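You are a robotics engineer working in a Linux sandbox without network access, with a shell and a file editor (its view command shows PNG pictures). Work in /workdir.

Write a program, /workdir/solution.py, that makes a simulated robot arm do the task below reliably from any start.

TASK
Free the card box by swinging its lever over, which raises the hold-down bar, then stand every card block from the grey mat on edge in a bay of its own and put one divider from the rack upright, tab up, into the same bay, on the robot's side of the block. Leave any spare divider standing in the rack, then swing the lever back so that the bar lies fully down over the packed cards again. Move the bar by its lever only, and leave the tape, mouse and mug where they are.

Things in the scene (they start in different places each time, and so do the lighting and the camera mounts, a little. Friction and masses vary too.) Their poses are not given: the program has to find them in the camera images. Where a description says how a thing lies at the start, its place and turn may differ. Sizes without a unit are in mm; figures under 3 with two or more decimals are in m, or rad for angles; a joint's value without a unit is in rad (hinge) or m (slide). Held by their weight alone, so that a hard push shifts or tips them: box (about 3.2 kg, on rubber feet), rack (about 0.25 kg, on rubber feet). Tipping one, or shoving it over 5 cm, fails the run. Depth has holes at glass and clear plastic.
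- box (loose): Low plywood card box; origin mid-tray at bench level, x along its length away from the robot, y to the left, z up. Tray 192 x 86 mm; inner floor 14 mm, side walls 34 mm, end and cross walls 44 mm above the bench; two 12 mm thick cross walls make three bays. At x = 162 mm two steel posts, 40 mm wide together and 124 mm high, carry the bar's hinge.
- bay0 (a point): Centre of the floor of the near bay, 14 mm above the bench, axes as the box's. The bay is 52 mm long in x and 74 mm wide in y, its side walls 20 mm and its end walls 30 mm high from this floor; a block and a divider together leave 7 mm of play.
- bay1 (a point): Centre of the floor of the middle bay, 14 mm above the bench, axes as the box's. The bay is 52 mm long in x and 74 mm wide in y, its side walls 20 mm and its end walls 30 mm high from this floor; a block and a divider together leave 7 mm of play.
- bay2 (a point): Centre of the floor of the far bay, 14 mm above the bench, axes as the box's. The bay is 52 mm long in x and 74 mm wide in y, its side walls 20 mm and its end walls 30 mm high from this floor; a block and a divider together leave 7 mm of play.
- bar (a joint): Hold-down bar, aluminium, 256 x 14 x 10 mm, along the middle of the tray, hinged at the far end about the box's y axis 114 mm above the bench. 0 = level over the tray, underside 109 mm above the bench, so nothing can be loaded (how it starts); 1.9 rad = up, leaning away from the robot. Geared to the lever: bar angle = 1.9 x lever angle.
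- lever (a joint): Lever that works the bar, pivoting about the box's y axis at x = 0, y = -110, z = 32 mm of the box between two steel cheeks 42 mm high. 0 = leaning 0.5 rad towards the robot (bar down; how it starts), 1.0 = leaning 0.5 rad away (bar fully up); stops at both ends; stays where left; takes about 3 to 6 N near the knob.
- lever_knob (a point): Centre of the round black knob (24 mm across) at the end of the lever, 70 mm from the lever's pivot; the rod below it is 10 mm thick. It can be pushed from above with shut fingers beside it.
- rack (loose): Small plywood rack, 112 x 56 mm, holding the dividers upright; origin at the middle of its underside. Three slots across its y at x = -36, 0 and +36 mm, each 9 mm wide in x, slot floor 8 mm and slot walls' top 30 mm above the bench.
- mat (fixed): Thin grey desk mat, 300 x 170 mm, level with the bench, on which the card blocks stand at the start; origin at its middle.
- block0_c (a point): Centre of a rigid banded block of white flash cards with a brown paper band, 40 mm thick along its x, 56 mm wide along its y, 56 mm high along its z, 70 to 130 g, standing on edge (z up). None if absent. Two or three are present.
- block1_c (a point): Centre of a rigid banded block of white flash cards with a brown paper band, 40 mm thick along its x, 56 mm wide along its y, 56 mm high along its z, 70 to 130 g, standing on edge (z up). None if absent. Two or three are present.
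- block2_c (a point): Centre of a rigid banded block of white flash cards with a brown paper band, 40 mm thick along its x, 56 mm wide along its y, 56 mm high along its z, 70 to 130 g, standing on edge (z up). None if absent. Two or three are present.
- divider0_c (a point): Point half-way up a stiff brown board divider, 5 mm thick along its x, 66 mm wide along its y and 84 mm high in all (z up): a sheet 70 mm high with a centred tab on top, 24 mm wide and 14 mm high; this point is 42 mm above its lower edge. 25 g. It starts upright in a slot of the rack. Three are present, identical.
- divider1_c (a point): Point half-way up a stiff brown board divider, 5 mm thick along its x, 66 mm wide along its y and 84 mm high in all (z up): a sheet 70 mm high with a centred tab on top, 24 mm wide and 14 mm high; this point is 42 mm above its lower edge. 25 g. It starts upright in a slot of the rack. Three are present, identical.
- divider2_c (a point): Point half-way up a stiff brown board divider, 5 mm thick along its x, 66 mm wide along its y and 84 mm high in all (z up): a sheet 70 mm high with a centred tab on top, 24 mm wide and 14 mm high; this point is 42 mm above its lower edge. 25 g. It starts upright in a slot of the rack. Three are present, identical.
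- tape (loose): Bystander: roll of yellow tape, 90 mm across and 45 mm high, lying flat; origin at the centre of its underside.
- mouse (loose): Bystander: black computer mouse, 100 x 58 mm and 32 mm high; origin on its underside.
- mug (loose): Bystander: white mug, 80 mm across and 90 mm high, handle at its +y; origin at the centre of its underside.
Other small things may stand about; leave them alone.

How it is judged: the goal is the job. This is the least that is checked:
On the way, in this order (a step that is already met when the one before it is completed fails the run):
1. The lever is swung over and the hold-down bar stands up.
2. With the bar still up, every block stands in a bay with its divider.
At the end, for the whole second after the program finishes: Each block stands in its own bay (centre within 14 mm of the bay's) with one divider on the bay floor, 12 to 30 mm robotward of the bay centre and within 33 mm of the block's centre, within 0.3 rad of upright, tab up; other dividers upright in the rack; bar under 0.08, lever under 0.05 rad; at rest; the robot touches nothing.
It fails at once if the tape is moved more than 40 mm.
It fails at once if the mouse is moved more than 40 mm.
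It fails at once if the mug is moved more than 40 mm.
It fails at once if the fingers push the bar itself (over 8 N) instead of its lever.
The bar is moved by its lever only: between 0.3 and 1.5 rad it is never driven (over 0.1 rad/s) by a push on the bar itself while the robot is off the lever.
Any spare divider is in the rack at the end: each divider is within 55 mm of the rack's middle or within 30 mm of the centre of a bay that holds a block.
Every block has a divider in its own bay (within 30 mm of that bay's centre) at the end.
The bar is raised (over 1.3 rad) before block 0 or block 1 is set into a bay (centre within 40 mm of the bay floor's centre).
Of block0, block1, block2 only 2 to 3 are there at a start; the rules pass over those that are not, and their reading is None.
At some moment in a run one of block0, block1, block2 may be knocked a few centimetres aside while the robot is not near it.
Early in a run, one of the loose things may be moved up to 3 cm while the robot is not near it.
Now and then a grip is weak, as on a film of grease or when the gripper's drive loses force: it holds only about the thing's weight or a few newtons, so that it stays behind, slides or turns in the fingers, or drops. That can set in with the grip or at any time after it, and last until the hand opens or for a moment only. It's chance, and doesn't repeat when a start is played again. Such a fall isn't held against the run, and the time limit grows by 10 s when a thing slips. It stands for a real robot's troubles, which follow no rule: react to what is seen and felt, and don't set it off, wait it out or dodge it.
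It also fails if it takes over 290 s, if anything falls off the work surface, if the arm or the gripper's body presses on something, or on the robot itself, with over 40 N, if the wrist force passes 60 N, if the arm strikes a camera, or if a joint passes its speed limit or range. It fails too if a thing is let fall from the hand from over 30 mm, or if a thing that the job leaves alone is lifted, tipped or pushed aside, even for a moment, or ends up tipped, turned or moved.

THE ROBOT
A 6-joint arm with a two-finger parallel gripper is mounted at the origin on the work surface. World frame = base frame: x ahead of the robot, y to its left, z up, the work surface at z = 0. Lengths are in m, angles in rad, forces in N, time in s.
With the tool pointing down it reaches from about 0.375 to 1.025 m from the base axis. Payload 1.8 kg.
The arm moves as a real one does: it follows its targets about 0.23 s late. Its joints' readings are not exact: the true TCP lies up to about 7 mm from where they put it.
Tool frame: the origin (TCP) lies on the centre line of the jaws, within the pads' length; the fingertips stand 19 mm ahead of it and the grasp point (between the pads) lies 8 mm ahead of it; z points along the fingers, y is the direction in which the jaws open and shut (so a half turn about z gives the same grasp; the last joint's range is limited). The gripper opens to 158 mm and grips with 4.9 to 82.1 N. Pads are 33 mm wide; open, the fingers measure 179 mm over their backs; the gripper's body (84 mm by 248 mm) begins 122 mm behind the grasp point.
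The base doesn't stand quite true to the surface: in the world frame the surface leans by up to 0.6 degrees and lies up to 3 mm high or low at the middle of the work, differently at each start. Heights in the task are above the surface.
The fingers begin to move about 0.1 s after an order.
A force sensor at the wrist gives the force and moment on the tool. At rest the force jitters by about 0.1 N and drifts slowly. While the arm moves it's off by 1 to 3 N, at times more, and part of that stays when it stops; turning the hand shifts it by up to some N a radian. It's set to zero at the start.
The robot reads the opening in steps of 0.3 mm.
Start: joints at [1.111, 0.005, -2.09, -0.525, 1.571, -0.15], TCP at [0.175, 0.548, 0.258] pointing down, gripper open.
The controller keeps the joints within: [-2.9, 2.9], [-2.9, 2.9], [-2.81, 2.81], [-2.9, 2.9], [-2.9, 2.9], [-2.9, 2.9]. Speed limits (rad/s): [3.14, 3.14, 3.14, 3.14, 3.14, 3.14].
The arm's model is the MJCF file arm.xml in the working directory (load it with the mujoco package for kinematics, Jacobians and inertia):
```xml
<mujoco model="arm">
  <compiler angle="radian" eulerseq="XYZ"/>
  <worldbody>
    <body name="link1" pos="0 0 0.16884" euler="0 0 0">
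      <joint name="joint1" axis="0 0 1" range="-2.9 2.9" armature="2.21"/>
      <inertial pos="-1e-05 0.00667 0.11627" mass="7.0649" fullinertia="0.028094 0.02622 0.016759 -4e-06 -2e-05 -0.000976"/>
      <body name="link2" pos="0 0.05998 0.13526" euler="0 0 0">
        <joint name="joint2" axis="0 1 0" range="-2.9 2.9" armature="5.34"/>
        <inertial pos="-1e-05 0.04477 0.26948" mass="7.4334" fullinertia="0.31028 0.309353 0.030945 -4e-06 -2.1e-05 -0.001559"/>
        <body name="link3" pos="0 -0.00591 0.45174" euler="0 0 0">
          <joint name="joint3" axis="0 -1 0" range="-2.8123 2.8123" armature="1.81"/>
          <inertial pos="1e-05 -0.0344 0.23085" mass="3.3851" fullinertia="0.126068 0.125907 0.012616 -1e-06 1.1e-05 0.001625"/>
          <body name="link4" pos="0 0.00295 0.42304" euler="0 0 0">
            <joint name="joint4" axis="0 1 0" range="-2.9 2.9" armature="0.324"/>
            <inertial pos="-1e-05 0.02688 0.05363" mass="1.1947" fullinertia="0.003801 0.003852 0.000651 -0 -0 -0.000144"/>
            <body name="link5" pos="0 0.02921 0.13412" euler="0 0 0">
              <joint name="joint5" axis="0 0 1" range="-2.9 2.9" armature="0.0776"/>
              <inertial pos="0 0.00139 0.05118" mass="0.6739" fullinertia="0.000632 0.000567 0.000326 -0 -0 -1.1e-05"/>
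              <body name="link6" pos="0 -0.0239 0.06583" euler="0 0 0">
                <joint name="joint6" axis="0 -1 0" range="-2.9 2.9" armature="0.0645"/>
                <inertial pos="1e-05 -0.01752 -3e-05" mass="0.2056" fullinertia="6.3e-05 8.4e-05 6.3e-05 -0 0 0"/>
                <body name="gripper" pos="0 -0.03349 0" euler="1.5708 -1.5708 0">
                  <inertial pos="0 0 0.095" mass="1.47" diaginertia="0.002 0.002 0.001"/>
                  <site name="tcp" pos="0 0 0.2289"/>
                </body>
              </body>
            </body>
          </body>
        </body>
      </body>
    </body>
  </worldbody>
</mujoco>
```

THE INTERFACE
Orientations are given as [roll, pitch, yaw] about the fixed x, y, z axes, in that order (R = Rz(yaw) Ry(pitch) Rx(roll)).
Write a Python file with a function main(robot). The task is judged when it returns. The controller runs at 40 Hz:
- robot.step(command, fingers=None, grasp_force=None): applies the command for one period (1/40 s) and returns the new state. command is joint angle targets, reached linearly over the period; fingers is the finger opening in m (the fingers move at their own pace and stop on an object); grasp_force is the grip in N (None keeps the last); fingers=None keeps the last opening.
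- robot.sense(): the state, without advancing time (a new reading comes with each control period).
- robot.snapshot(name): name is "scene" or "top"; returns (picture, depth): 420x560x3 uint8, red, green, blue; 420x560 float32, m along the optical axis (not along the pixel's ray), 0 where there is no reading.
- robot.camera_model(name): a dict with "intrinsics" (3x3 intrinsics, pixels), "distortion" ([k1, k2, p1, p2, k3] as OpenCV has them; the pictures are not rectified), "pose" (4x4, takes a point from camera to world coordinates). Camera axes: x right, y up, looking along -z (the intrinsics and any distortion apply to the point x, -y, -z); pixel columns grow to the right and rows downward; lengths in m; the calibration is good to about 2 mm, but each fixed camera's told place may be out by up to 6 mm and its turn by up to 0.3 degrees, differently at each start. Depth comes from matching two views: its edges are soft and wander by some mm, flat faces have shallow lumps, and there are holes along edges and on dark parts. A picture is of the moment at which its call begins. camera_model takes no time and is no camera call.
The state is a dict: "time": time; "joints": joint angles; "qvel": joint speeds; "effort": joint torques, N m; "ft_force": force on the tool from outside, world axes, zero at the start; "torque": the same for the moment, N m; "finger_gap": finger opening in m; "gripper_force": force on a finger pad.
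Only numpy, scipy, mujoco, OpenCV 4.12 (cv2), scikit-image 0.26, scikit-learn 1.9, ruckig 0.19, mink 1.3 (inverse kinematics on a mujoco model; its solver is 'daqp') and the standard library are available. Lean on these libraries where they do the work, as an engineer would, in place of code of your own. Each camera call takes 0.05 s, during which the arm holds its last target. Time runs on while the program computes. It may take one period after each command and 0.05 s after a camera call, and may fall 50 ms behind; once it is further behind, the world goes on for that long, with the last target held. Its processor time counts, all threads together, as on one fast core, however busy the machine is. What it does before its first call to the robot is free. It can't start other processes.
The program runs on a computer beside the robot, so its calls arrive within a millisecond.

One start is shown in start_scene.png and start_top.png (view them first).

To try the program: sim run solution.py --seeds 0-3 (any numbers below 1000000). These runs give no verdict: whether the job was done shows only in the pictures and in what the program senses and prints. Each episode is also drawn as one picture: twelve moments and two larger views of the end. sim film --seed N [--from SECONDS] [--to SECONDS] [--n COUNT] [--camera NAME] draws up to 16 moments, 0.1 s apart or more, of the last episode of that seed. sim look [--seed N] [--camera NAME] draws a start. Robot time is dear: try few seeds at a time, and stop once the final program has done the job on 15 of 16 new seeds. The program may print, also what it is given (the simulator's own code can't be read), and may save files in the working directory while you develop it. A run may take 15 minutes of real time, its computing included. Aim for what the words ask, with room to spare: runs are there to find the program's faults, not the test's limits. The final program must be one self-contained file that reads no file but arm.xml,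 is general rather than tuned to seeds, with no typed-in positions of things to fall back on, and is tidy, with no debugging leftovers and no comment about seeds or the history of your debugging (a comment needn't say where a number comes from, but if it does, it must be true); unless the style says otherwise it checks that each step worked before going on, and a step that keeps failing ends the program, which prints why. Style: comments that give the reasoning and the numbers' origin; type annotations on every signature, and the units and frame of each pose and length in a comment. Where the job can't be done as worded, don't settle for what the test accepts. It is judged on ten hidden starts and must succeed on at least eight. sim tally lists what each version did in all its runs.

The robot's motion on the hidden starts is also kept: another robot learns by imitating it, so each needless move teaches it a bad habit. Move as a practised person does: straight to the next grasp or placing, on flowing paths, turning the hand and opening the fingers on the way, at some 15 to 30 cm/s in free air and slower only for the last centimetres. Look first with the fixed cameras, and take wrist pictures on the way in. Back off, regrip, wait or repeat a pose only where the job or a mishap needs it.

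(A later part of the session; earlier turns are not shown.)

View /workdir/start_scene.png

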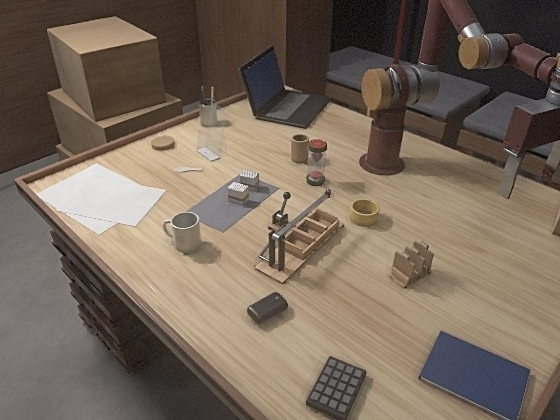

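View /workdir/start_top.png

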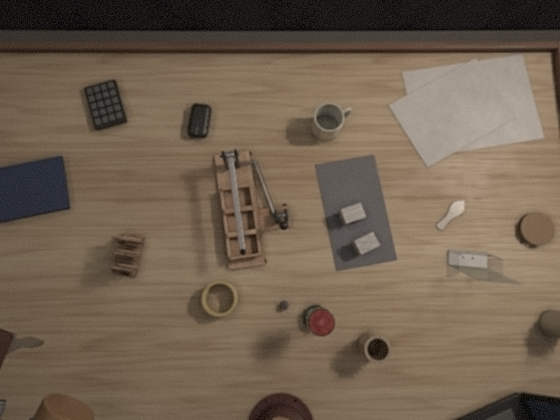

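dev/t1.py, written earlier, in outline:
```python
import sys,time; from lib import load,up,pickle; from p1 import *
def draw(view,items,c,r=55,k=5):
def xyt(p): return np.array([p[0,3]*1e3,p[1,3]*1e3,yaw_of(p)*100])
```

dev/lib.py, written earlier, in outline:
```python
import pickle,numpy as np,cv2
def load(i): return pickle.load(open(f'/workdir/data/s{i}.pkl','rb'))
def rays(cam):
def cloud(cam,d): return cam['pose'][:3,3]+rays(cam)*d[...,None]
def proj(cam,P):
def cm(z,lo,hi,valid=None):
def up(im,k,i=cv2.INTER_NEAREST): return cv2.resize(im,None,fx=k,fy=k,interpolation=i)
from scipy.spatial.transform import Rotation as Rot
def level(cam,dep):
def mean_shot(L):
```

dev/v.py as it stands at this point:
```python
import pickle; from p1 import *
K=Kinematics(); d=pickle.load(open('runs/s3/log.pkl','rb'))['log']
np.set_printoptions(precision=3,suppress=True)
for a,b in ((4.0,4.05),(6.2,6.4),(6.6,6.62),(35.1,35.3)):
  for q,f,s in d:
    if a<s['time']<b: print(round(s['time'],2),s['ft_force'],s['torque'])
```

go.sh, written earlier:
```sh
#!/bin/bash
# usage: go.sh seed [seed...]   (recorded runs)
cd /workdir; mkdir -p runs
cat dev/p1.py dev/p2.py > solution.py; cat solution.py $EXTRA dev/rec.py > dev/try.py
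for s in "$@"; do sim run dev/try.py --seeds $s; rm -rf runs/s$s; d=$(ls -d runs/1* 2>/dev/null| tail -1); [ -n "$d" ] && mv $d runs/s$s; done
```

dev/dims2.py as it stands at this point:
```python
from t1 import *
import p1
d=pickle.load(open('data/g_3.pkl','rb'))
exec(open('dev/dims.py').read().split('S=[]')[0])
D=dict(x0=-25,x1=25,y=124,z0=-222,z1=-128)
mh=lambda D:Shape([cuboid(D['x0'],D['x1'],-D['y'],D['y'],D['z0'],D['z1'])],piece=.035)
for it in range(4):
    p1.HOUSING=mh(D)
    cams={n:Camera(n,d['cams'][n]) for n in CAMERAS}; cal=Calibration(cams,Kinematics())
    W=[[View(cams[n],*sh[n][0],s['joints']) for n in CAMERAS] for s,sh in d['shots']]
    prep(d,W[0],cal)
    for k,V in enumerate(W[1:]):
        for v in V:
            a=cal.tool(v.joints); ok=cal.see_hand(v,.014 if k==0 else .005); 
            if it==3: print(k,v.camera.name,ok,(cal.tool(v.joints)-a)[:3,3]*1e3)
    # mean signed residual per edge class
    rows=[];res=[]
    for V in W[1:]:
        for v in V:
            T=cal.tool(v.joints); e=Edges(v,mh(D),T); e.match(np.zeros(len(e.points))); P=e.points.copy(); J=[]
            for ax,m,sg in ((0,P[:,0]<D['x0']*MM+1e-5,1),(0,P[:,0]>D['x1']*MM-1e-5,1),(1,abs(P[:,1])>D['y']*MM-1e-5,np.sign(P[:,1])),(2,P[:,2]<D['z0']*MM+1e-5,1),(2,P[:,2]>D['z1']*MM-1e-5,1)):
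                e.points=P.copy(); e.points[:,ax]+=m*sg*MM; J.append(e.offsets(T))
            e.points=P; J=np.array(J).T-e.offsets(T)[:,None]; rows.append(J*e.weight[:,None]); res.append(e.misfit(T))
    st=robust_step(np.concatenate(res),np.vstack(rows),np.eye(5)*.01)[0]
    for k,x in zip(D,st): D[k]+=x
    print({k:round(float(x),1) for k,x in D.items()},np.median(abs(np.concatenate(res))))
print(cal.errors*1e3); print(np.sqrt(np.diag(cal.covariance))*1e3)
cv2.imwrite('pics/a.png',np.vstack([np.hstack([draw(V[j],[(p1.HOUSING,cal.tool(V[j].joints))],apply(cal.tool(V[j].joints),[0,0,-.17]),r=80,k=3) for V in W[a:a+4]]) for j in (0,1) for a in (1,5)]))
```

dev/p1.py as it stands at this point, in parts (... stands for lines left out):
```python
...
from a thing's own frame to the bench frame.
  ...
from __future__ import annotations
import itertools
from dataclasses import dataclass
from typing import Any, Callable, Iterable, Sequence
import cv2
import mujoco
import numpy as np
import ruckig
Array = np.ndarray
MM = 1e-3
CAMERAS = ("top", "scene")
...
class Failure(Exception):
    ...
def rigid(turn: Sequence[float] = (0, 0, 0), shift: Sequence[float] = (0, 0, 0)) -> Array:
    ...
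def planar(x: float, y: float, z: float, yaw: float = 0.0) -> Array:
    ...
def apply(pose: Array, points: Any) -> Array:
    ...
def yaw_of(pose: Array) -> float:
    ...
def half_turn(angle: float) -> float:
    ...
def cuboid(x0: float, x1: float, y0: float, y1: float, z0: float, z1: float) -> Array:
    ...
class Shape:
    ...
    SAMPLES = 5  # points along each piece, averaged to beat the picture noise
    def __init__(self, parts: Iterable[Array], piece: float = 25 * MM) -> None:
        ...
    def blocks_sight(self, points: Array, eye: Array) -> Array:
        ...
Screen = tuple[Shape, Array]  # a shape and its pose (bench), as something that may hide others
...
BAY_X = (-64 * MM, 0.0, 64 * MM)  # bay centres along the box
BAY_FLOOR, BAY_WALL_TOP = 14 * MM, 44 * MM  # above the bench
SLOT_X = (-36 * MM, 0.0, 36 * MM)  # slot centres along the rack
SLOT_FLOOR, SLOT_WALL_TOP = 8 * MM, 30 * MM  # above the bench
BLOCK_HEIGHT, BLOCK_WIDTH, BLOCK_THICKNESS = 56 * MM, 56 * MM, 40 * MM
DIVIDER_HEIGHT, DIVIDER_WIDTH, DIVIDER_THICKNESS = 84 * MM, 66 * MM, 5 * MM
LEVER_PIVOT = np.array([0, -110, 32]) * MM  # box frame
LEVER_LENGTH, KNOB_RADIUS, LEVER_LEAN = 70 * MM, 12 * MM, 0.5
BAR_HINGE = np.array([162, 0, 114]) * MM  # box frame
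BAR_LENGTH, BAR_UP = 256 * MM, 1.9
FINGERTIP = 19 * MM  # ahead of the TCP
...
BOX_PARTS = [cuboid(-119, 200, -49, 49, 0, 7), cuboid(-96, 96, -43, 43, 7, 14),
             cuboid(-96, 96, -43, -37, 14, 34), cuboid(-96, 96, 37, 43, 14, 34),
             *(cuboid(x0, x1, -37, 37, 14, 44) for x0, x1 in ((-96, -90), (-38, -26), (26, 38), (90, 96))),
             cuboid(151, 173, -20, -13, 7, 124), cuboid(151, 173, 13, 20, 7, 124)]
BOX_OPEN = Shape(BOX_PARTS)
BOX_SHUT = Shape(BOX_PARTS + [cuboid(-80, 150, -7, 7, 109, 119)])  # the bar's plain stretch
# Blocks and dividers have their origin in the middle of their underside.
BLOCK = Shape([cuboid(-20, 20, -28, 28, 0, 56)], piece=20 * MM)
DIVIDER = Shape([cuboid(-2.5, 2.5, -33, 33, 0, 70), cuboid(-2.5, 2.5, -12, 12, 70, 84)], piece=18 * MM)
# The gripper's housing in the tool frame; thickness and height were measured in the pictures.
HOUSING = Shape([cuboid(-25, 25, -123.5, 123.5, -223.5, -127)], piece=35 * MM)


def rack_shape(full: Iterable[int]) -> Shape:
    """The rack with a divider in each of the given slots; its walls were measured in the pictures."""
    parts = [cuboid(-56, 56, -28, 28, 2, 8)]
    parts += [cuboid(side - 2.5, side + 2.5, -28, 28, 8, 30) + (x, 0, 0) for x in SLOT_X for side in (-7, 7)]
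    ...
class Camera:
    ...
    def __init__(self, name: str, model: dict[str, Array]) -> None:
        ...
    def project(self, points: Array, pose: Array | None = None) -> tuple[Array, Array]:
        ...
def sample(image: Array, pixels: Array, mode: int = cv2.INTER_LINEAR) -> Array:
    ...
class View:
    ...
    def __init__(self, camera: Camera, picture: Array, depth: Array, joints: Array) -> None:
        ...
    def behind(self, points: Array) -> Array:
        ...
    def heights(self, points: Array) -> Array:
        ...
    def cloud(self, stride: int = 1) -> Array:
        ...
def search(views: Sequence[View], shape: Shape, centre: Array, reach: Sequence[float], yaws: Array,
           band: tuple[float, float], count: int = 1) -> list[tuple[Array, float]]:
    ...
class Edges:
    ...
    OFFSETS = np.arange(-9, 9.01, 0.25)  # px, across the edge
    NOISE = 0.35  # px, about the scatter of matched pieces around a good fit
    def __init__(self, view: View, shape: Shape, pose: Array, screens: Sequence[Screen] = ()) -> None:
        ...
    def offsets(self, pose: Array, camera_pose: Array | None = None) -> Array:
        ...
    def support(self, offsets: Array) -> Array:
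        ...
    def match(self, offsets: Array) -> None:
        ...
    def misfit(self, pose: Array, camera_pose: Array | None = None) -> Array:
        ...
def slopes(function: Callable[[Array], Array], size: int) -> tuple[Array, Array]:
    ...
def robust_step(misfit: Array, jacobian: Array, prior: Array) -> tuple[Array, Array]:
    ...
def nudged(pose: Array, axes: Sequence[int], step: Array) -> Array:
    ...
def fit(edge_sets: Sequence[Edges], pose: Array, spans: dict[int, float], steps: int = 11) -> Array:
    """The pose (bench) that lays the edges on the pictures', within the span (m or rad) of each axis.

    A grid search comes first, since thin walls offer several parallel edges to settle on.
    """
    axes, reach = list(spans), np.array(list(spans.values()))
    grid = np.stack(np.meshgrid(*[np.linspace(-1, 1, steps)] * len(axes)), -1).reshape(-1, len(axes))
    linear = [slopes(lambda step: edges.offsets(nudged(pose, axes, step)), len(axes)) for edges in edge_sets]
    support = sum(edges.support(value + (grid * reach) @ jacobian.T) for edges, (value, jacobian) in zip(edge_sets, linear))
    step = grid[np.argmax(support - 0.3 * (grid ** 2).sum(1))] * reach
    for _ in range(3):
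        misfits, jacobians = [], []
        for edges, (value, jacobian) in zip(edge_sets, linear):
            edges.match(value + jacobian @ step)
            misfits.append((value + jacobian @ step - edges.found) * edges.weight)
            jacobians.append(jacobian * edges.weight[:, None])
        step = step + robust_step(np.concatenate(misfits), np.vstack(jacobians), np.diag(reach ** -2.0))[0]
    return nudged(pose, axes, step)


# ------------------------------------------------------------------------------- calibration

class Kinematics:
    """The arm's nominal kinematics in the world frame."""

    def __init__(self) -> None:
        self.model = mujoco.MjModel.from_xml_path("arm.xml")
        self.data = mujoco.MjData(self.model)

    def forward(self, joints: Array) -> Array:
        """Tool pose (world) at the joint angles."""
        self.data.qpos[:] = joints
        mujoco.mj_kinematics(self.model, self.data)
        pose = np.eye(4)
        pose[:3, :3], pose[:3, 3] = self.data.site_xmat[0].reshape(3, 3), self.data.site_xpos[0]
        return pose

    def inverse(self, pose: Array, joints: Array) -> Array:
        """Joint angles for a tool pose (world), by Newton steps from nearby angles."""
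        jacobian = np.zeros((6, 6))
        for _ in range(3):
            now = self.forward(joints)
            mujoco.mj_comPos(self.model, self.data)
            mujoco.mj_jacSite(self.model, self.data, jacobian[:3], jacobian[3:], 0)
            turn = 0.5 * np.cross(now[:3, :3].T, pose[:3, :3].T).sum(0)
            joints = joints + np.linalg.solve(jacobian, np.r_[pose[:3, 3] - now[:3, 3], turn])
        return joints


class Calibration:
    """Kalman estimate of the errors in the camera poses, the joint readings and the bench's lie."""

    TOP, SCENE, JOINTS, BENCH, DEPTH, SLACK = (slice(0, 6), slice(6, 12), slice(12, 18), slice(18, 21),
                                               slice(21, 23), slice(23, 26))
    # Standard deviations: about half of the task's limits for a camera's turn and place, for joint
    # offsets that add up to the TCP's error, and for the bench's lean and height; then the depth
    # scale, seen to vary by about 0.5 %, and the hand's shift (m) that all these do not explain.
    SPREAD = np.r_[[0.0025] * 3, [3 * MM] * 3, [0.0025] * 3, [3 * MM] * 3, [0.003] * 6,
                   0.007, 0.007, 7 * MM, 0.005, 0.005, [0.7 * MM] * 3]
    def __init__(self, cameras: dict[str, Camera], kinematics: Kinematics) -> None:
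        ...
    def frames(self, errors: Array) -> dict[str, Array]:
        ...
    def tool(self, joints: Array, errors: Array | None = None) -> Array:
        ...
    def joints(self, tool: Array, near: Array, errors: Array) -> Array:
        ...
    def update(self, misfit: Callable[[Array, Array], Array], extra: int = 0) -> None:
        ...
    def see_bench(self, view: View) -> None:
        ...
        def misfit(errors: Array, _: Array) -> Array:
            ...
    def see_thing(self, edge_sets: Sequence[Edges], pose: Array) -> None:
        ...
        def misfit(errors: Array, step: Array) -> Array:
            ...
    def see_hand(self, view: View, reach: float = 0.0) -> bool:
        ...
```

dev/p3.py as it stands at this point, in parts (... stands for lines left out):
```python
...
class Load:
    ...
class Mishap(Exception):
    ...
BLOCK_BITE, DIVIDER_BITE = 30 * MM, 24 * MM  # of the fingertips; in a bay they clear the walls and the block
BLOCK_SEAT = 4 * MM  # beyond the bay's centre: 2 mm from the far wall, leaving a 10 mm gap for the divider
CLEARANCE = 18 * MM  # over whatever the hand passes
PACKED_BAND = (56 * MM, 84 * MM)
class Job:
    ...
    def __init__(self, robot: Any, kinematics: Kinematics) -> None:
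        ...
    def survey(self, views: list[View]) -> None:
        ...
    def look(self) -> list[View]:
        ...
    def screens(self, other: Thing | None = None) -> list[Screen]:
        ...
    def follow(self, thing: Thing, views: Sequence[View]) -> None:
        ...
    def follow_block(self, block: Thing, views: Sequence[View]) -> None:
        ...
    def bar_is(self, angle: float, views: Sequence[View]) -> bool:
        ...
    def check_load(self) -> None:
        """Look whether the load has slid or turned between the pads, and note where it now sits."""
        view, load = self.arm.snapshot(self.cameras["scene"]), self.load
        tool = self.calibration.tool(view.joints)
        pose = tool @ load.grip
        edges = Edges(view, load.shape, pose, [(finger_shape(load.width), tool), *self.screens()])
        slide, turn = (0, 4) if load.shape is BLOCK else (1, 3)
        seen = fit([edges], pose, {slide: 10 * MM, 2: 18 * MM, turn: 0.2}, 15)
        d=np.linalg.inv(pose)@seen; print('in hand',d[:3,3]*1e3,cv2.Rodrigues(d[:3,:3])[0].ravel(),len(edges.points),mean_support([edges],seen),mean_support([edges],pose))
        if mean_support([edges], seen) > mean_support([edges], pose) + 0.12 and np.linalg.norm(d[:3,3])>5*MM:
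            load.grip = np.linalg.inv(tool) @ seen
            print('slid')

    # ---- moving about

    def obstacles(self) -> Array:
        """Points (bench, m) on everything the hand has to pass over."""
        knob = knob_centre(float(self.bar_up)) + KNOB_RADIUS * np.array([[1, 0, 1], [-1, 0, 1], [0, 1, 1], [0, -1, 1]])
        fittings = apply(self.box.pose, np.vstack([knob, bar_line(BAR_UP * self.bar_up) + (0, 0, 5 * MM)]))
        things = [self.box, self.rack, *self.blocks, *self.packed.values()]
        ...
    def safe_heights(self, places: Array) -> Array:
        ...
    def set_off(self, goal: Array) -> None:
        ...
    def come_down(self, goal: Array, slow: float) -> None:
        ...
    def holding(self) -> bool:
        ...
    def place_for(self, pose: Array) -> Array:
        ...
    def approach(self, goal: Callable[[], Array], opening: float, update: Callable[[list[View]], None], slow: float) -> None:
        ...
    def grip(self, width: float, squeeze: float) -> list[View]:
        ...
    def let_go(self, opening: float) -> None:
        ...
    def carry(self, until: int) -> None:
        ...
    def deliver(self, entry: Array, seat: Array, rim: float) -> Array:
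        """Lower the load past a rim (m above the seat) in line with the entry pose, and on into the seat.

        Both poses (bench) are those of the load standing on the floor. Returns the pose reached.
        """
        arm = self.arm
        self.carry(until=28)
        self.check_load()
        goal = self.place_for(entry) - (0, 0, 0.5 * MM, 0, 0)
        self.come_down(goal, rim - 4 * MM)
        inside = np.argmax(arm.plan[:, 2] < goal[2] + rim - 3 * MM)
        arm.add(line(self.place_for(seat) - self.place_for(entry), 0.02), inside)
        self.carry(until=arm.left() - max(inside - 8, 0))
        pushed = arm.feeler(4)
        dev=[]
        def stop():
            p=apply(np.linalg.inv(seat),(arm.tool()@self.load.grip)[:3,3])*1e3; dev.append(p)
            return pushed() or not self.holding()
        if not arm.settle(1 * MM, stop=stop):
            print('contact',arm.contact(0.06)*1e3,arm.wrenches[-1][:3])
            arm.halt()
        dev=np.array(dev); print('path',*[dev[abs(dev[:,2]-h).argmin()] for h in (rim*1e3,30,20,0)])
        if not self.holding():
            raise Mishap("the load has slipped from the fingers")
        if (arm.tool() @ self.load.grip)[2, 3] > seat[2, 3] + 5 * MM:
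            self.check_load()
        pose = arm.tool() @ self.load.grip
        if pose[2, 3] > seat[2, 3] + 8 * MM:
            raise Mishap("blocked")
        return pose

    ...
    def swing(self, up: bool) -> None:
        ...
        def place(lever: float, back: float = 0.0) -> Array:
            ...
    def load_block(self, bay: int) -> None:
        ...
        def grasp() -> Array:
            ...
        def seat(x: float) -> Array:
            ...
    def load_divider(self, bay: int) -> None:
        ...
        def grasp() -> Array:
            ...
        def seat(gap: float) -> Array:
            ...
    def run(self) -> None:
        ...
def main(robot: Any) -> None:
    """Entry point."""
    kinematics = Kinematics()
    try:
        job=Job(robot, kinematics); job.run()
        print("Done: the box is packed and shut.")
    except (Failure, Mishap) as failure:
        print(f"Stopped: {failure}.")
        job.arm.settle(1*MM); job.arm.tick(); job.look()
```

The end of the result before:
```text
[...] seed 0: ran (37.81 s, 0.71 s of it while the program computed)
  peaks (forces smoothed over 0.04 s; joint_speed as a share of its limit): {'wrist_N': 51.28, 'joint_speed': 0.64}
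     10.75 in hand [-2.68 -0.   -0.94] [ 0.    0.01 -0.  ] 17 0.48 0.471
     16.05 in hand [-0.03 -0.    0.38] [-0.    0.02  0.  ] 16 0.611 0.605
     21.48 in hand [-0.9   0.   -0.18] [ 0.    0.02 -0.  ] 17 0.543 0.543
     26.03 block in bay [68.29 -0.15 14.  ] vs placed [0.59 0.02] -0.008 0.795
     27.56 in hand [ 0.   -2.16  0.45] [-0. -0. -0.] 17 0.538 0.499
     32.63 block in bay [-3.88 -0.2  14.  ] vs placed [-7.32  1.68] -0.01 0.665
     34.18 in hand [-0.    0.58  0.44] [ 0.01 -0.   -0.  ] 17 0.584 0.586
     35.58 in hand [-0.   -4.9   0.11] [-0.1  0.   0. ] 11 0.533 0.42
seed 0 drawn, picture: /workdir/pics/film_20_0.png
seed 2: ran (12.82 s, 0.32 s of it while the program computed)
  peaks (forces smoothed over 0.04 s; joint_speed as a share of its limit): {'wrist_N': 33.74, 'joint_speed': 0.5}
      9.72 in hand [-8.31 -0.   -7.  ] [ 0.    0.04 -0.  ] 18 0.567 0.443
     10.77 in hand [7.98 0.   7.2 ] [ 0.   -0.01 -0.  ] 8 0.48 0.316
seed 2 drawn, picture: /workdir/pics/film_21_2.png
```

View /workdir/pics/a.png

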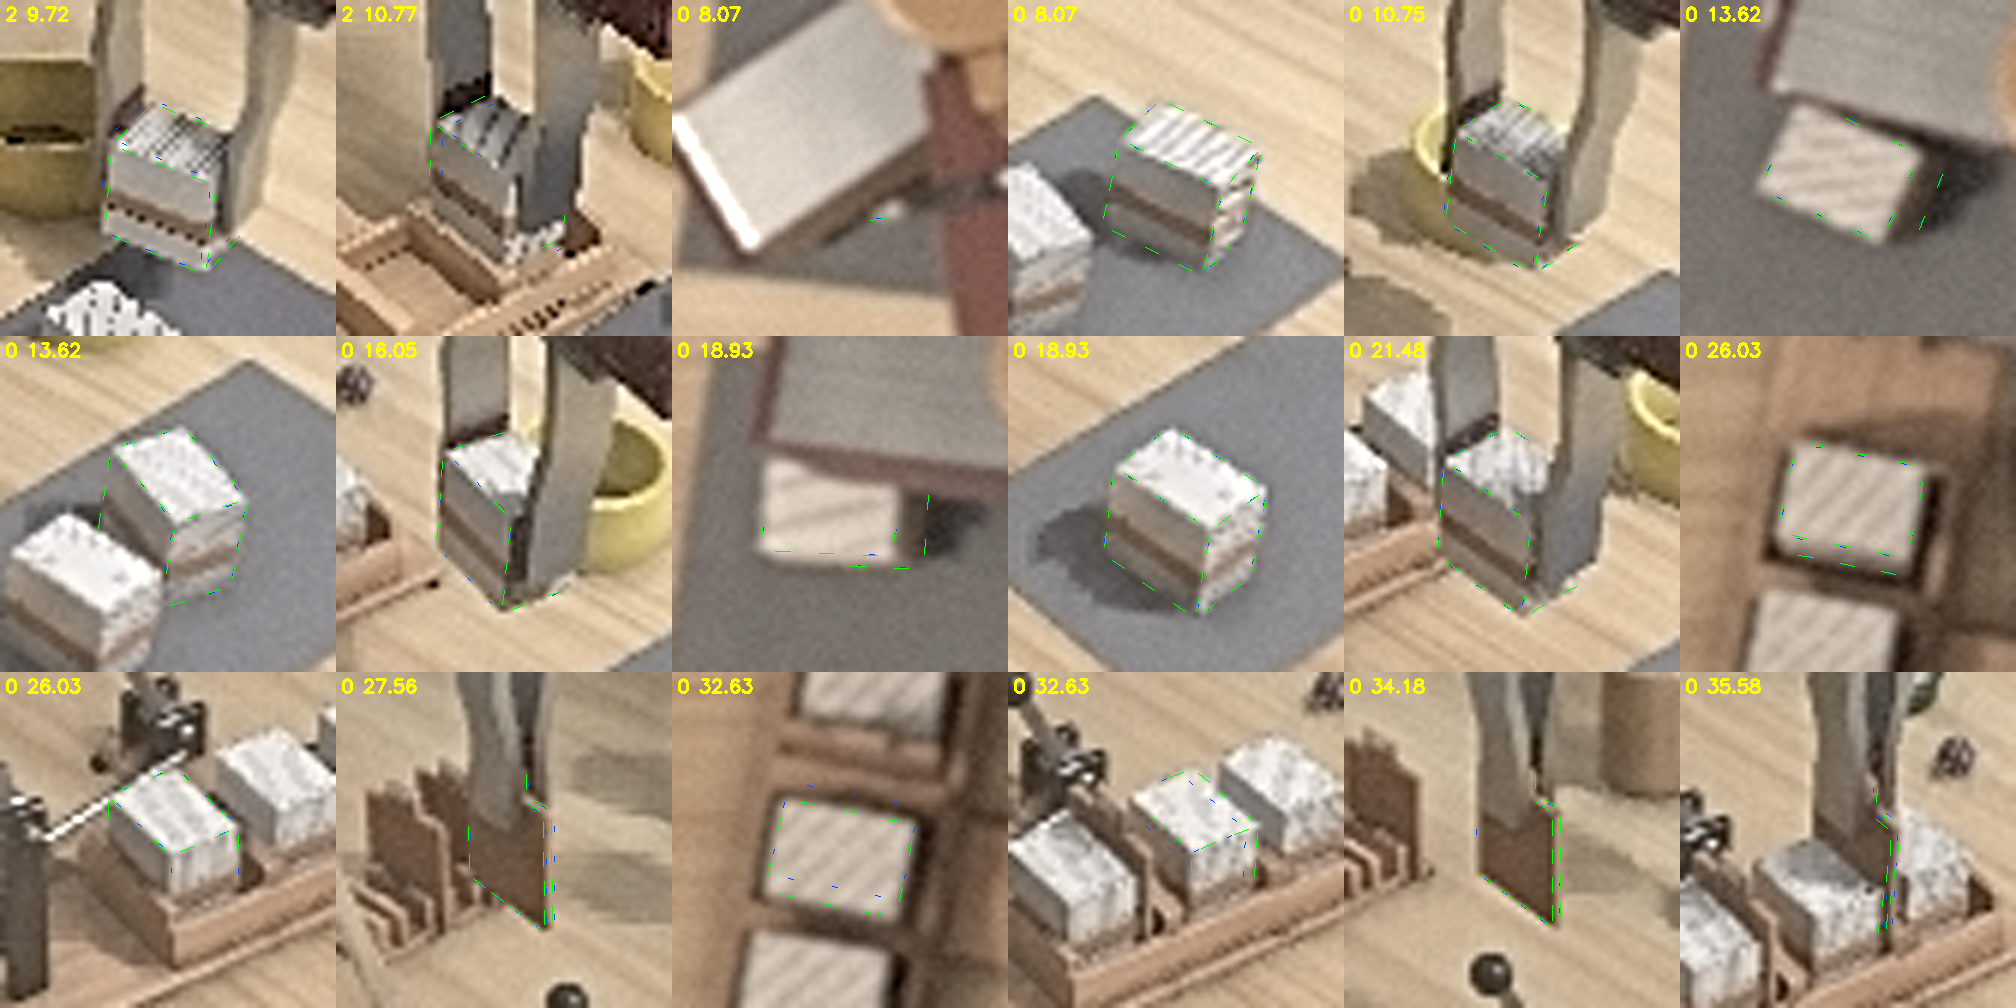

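```bash
cd /workdir; cat > dev/x_touch.py <<'E'

def main(robot):
    job=Job(robot,Kinematics()); arm=job.arm
    b=min(job.blocks,key=lambda t:-t.pose[0,3])
    for name,pt,z,yaw in (('block',lambda:b.pose[:3,3],.056,np.pi/2),('plate',lambda:apply(job.box.pose,(-.16,-.11,0)),0,0.)):
        g=lambda:np.r_[pt()[:2],z+FINGERTIP+.012,yaw,0]
        job.approach(g,0.004,lambda v:None,.005); job.look(); job.look(); arm.settle(.0002)
        for _ in range(12): arm.tick()
        f=arm.feeler(1.5); arm.add(line((0,0,-.022),.006)); ok=arm.run(stop=f); arm.halt()
        print(name,'touch',not ok,(arm.place()[2]-FINGERTIP-z)*1e3,'nominal tip',(job.calibration.kinematics.forward(arm.state['joints'])[2,3]-FINGERTIP-z)*1e3,job.calibration.errors[12:21]*1e3)
    arm.add(line((0,0,.03),.1)); arm.settle(.001)
E
EXTRA=dev/x_touch.py dev/go.sh 4 7 | grep -E "seed|touch|peaks"
cat > dev/v.py <<'E'
from t1 import *
from lib import mean_shot
exec(open('dev/dims.py').read().split('def mk')[0])
O=[[],[]]
for i in range(12):
    d=load(i); cams={n:Camera(n,d[n+'_cam']) for n in CAMERAS}; cal=Calibration(cams,Kinematics())
    V=[View(cams[n],np.mean([x[0] for x in d[n]],0),d[n][0][1],d['state']['joints']) for n in CAMERAS]; prep(d,V,cal)
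    b=max((b for b,s in search(V[:1],BLOCK,np.array([.6,0,0]),(.33,.6),np.arange(-1.5,1.6,.2),(.034,.07),3) if s>.6),key=lambda b:b[0,3]); p=loc(V,BLOCK,b,(.034,.07),dy=.2)[0]
    a,z=np.meshgrid(np.arange(-15,15.),np.arange(-4,61.))
    for k,P in enumerate(((20+0*a,a,z),(a,28+0*a,z))): 
        c=sample(V[1].picture,cams['scene'].project(apply(p,np.stack(P,-1)*MM))[0]).mean(1); O[k].append(c[:,2]/c[:,0])
for o in O: print(dict(zip(range(-4,61),np.median(o,0).round(2).astype(str).tolist())))
E
python dev/v.py
```

```text
seed 4: ran (13.38 s, 0.58 s of it while the program computed)
  peaks (forces smoothed over 0.04 s; joint_speed as a share of its limit): {'wrist_N': 14.95, 'joint_speed': 0.32}
      5.32 block touch True 6.487 nominal tip 6.927 [ 1.25  0.23 -2.66  1.06 -1.16 -0.76  2.53 -7.85 -1.3 ]
     11.12 plate touch True 5.248 nominal tip 6.606 [ 0.34  0.64 -3.61  1.39 -1.96 -1.33  2.5  -8.14 -1.26]
seed 4 drawn, picture: /workdir/pics/film_22_4.png
seed 7: ran (13.27 s, 0.54 s of it while the program computed)
  peaks (forces smoothed over 0.04 s; joint_speed as a share of its limit): {'wrist_N': 14.12, 'joint_speed': 0.43}
      5.54 block touch True 5.968 nominal tip 8.025 [ 1.12 -0.82 -3.57  0.95 -1.05  1.12 -6.74  6.56  4.35]
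     11.04 plate touch True 5.349 nominal tip 1.856 [ 0.94 -0.15 -5.26  0.01 -1.13  1.3  -6.73  6.28  3.81]
seed 7 drawn, picture: /workdir/pics/film_23_7.png
{-4: '0.96', -3: '0.95', -2: '0.94', -1: '0.93', 0: '0.93', 1: '0.92', 2: '0.91', 3: '0.9', 4: '0.9', 5: '0.89', 6: '0.89', 7: '0.88', 8: '0.88', 9: '0.87', 10: '0.87', 11: '0.86', 12: '0.86', 13: '0.85', 14: '0.84', 15: '0.82', 16: '0.81', 17: '0.79', 18: '0.77', 19: '0.75', 20: '0.73', 21: '0.71', 22: '0.7', 23: '0.7', 24: '0.7', 25: '0.7', 26: '0.71', 27: '0.73', 28: '0.75', 29: '0.77', 30: '0.78', 31: '0.79', 32: '0.8', 33: '0.8', 34: '0.8', 35: '0.81', 36: '0.81', 37: '0.81', 38: '0.82', 39: '0.82', 40: '0.82', 41: '0.82', 42: '0.83', 43: '0.83', 44: '0.83', 45: '0.83', 46: '0.83', 47: '0.83', 48: '0.84', 49: '0.84', 50: '0.84', 51: '0.84', 52: '0.85', 53: '0.86', 54: '0.87', 55: '0.89', 56: '0.9', 57: '0.92', 58: '0.93', 59: '0.93', 60: '0.94'}
{-4: '0.98', -3: '0.97', -2: '0.97', -1: '0.96', 0: '0.96', 1: '0.95', 2: '0.95', 3: '0.94', 4: '0.93', 5: '0.93', 6: '0.92', 7: '0.92', 8: '0.91', 9: '0.9', 10: '0.9', 11: '0.89', 12: '0.89', 13: '0.88', 14: '0.87', 15: '0.86', 16: '0.85', 17: '0.83', 18: '0.81', 19: '0.79', 20: '0.77', 21: '0.76', 22: '0.75', 23: '0.75', 24: '0.75', 25: '0.76', 26: '0.77', 27: '0.78', 28: '0.8', 29: '0.81', 30: '0.82', 31: '0.83', 32: '0.84', 33: '0.85', 34: '0.85', 35: '0.86', 36: '0.87', 37: '0.87', 38: '0.87', 39: '0.88', 40: '0.88', 41: '0.89', 42: '0.89', 43: '0.89', 44: '0.89', 45: '0.89', 46: '0.9', 47: '0.9', 48: '0.9', 49: '0.9', 50: '0.9', 51: '0.91', 52: '0.91', 53: '0.91', 54: '0.92', 55: '0.93', 56: '0.93', 57: '0.94', 58: '0.95', 59: '0.95', 60: '0.95'}
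```

```bash
cd /workdir; sed -i 's/O\[k\].append(c\[:,2\]\/c\[:,0\])/O[k].append(c.mean(1)\/c[40:50].mean())/; s/^for o in O.*/for o in O: print(np.median(o,0)[16:40].round(2), "z=12..")/' dev/v.py; python dev/v.py
python - <<'E'
s=open('dev/p1.py').read()
s=s.replace("cuboid(-25, 25, -123.5, 123.5, -223.5, -127)","cuboid(-25, 25, -123.5, 123.5, -229, -132.5)")
s=s.replace("# The gripper's housing in the tool frame; thickness and height were measured in the pictures.","# The gripper's housing in the tool frame: sized in the pictures, and placed along z by touching\n# the bench with the fingertips.")
s=s.replace("[0.003] * 6,","0.003, 0.005, 0.006, 0.004, 0.003, 0.003,")
s=s.replace("BLOCK = Shape([cuboid(-20, 20, -28, 28, 0, 56)], piece=20 * MM)","""# The block's band, located in the pictures, stands a little proud here so that its edges count.
BLOCK = Shape([cuboid(-20, 20, -28, 28, 0, 56), cuboid(-20.3, 20.3, -28.3, 28.3, 17, 29)], piece=20 * MM)""")
open('dev/p1.py','w').write(s)
s=open('dev/p3.py').read()
a=s.index("        slide, turn = (0, 4)"); b=s.index("    # ---- moving about")
s=s[:a]+'''        # A load slides down and swings about the pads; it hardly moves sideways.
        pads = planar(0, 0, load.shape.parts[:, 1, 2].max() - 12 * MM)
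        edges.points = edges.points - pads[:3, 3]
        seen = fit([edges], pose @ pads, {2: 22 * MM, 4 if load.shape is BLOCK else 3: 0.25}, 31)
        gain = mean_support([edges], seen) - mean_support([edges], pose @ pads)
        change = np.linalg.inv(pose) @ seen @ np.linalg.inv(pads)
        print('in hand',change[:3,3]*1e3,cv2.Rodrigues(change[:3,:3])[0].ravel(),len(edges.points),mean_support([edges],seen),gain)
        if gain > 0.1 and np.linalg.norm(change[:3, 3]) > 4 * MM:
            load.grip = load.grip @ change
            print('slid')

'''+s[b:]
s=s.replace("goal = self.place_for(entry) - (0, 0, 0.5 * MM, 0, 0)\n        self.come_down(goal, rim - 4 * MM)","goal = self.place_for(entry) + (0, 0, 0.5 * MM, 0, 0)\n        self.come_down(goal, min(rim + 6 * MM, 48 * MM))")
s=s.replace("if not arm.settle(1 * MM, stop=stop)","if not arm.settle(0.7 * MM, stop=stop)")
s=s.replace('''job.arm.settle(1*MM); job.arm.tick(); job.look()''','''job.arm.settle(1*MM); job.arm.tick(); job.look(); job.arm.add(line((0,0,.06),.2)); job.arm.add(line((0,-.3*np.sign(job.arm.plan[0,1]),0),.25),20); job.arm.settle(.001); job.look()''')
s=s.replace('''        print("Done: the box is packed and shut.")''','''        print("Done: the box is packed and shut.",job.calibration.errors[12:26]*1e3)''')
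open('dev/p3.py','w').write(s)
E
dev/go.sh 0 2 3 4
```

```text
[0.86 0.86 0.86 0.83 0.78 0.73 0.71 0.65 0.6  0.57 0.55 0.56 0.56 0.58 0.62 0.68 0.73 0.79 0.85 0.92 0.98 1.01 1.01 1.01] z=12..
[0.9  0.9  0.89 0.85 0.81 0.76 0.73 0.68 0.66 0.66 0.65 0.66 0.68 0.7  0.73 0.76 0.81 0.87 0.92 0.95 0.98 1.   1.01 1.01] z=12..
seed 0: ran (40.24 s, 0.72 s of it while the program computed)
  peaks (forces smoothed over 0.04 s; joint_speed as a share of its limit): {'wrist_N': 11.97, 'joint_speed': 0.64}
  printed:
      0.00 box 0.338 blocks [0.82 0.74 0.71]
      0.00 rack [0.54 0.42 0.39]
      1.61 hand scene [-0.64  0.49  0.89]
      2.73 hand scene [-0.81  1.95 -0.91]
      5.94 lever end [ 2.6 -0.  -1.8] [-1.56 -0.42  0.39]
      6.17 bar 1.9 25 1
      9.52 grip [-0.28 -0.41 46.56]
     10.92 in hand [-0.56 -0.    0.36] [-0.    0.01 -0.  ] 23 0.498 0.001
     12.42 path [-1.62  1.26 29.45] [-1.62  1.26 29.45] [ 0.05  0.47 20.43] [-0.61 -0.06  0.93]
     15.19 grip [-0.25  0.11 45.72]
     16.34 in hand [-0.44  0.   -0.05] [0.   0.01 0.  ] 21 0.587 0.0
     17.87 path [-2.12  2.28 29.31] [-2.12  2.28 29.31] [-0.02  0.73 19.55] [-0.58 -0.16  0.7 ]
     20.69 grip [-0.57  0.13 45.88]
     21.89 in hand [-0.77 -0.   -0.23] [-0.    0.02 -0.  ] 23 0.545 0.001
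     23.39 path [-2.11  2.36 29.31] [-2.11  2.36 29.31] [-0.25  0.83 19.41] [-0.71  0.01  0.83]
     26.54 grip [ 0.85 -0.16 79.68]
     26.59 block in bay [67.88  0.02 14.  ] vs placed [ 0.69 -0.09] -0.03 0.787
     28.09 in hand [ 0.   -3.27  0.43] [-0.05 -0.   -0.  ] 17 0.517 0.026
     29.94 path [-4.58 -5.56 56.02] [ 0.33 -0.48 30.14] [ 0.17  0.05 19.74] [-0.74 -0.07  0.74]
     31.79 shifted 11 [-2.    1.86] 0.009 0.53 0.449
     33.12 grip [ 0.77 -0.76 79.82]
     33.17 block in bay [ 4.68  0.03 14.  ] vs placed [ 1.58 -0.02] -0.007 0.672
     34.69 in hand [-0.   -3.25  0.44] [-0.05 -0.    0.  ] 17 0.556 0.041
     35.37 contact [-132.47  -73.79] [1.13 0.12 2.26]
     35.37 path [-0.2  -6.1  69.08] [-0.2  -6.1  69.08] [-0.2  -6.1  69.08] [-0.2  -6.1  69.08]
     35.47 in hand [-0.   -1.69  1.05] [-0.02 -0.    0.  ] 17 0.572 0.005
     35.47 Stopped: blocked.
seed 0 drawn, picture: /workdir/pics/film_24_0.png
1 run
seed 2: ran (45.09 s, 0.74 s of it while the program computed)
  peaks (forces smoothed over 0.04 s; joint_speed as a share of its limit): {'wrist_N': 29.53, 'joint_speed': 0.5}
  printed:
      0.00 box 0.346 blocks [0.8  0.77 0.71]
      0.00 rack [0.65 0.46 0.44]
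      1.46 hand scene [-0.81  1.73 -8.47]
      5.53 lever end [ 0.1 -1.  -2.2] [-7.67  0.8   6.42]
      5.76 bar 1.9 25 0
      8.83 grip [-0.09 -0.71 46.33]
      9.78 in hand [-2.68 -0.   -1.43] [-0.    0.06  0.  ] 23 0.59 0.1
     11.33 path [-2.57  1.64 30.01] [-2.57  1.64 30.01] [ 0.02  0.38 19.39] [-0.55 -0.27  0.7 ]
     13.73 grip [-0.92  0.63 46.4 ]
     14.58 in hand [-2.31 -0.   -1.79] [-0.    0.05 -0.  ] 23 0.588 0.066
     16.13 path [-2.9   2.19 30.2 ] [-2.9   2.19 30.2 ] [-0.77  0.54 20.52] [-0.56 -0.33  0.67]
     18.61 grip [-0.78  0.18 46.38]
     19.51 in hand [-2.73  0.   -1.16] [-0.    0.06 -0.  ] 21 0.541 0.062
     21.06 path [-1.85  1.46 30.21] [-1.85  1.46 30.21] [-0.44  0.19 20.53] [-0.61 -0.25  0.61]
     23.51 hand scene [-0.58  0.58 -1.06]
     24.93 hand top [-0.   -0.88  0.2 ]
     24.98 grip [-0.12 -0.67 79.72]
     25.11 block in bay [66.88  0.37 14.  ] vs placed [-0.22  0.7 ] -0.008 0.747
     27.38 in hand [ 0.    1.01 -0.33] [ 0.01  0.   -0.  ] 17 0.623 0.001
     29.23 path [-3.01 -6.69 55.29] [ 0.41 -0.52 30.22] [ 0.16  0.07 19.76] [-0.77 -0.12  0.68]
     33.11 grip [ 0.59 -0.75 79.64]
     33.16 block in bay [ 3.9  -0.28 14.  ] vs placed [ 0.58 -0.93] -0.002 0.622
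     35.43 in hand [-0.   -2.13 -0.18] [-0.03  0.   -0.  ] 17 0.596 0.028
     37.31 path [-1.73 -3.13 55.16] [ 0.38 -0.12 29.91] [ 0.23  0.07 19.73] [-0.7  -0.16  0.75]
     39.86 shifted 9 [-2.95  3.45] -0.073 0.538 0.467
     40.66 Stopped: the fingers met something on the way down.
seed 2 drawn, picture: /workdir/pics/film_25_2.png
1 run
seed 3: ran (41.27 s, 1.09 s of it while the program computed)
  peaks (forces smoothed over 0.04 s; joint_speed as a share of its limit): {'wrist_N': 16.19, 'joint_speed': 0.6}
  printed:
      0.00 box 0.365 blocks [0.83 0.82 0.77]
      0.00 rack [0.68 0.44 0.43]
      1.98 hand scene [-1.27  2.01 -5.04]
      2.08 hand top [-2.79 -3.19 -2.4 ]
      3.15 hand top [ 0.28 -0.86 -0.28]
      6.17 lever end [ 0.5  0.5 -2.6] [-7.3   0.98  6.54]
      6.37 hand top [ 1.08 -0.1   0.36]
      6.39 bar 1.9 32 0
      9.77 hand scene [-0.64 -0.37  0.86]
      9.89 grip [ 0.26 -0.51 46.28]
     11.26 in hand [-2.58 -0.   -0.85] [-0.    0.06  0.  ] 23 0.645 0.015
     12.76 path [-0.92  0.91 29.76] [-0.92  0.91 29.76] [ 1.31 -0.29 19.76] [-0.41 -0.06  1.04]
     15.63 grip [-0.28 -0.65 45.69]
     16.92 in hand [-2.4  -0.   -1.41] [-0.    0.05 -0.  ] 23 0.602 0.056
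     18.47 path [-1.71  2.16 30.39] [-1.71  2.16 30.39] [-0.48  0.64 20.57] [-0.6  -0.08  0.7 ]
     21.24 grip [-1.02 -0.38 46.  ]
     22.43 in hand [ 0.7  -0.   -0.11] [ 0.   -0.02 -0.  ] 24 0.626 0.0
     23.98 path [-1.11  1.88 30.74] [-1.11  1.88 30.74] [-0.5   0.59 20.52] [-0.64 -0.06  0.64]
     27.01 grip [ 0.67 -0.47 79.79]
     27.06 block in bay [67.77  0.73 14.  ] vs placed [0.54 0.75] -0.053 0.729
     28.46 in hand [ 0.   -0.55 -2.66] [-0.01  0.    0.  ] 17 0.48 0.044
     30.28 path [-2.37 -4.08 55.37] [ 0.37 -0.34 30.29] [ 0.23  0.09 19.77] [-0.74  0.22  0.7 ]
     33.28 grip [ 0.56 -0.69 79.97]
     33.38 block in bay [ 5.87  1.38 14.  ] vs placed [2.57 1.24] -0.014 0.66
     34.78 in hand [-0.   -0.28 -3.26] [-0.  0.  0.] 19 0.486 0.04
     36.28 contact [ 29.3  -29.96] [-2.42  1.84  6.91]
     36.28 path [-3.44 -2.46 55.61] [ 0.37 -0.1  29.96] [ 0.28  0.02 19.73] [ 0.72  0.17 17.51]
     36.38 in hand [-0.   -7.8  -0.07] [-0.11  0.   -0.  ] 13 0.515 0.068
     36.38 Stopped: blocked.
seed 3 drawn, picture: /workdir/pics/film_26_3.png
1 run
seed 4: ran (8.01 s, 0.48 s of it while the program computed)
  peaks (forces smoothed over 0.04 s; joint_speed as a share of its limit): {'wrist_N': 14.99, 'joint_speed': 0.24}
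  printed:
      0.00 box 0.392 blocks [0.85 0.84 0.83]
      0.00 rack [0.62 0.38 0.38]
      1.84 hand scene [-1.29  0.93 -5.97]
      1.94 hand top [-0.58  0.94  0.35]
      3.83 Stopped: the fingers met something on the way down.
      3.96 hand scene [-1.13  0.19 -0.19]
      4.06 hand top [-0.96 -0.78 -0.55]
seed 4 drawn, picture: /workdir/pics/film_27_4.png
1 run
```

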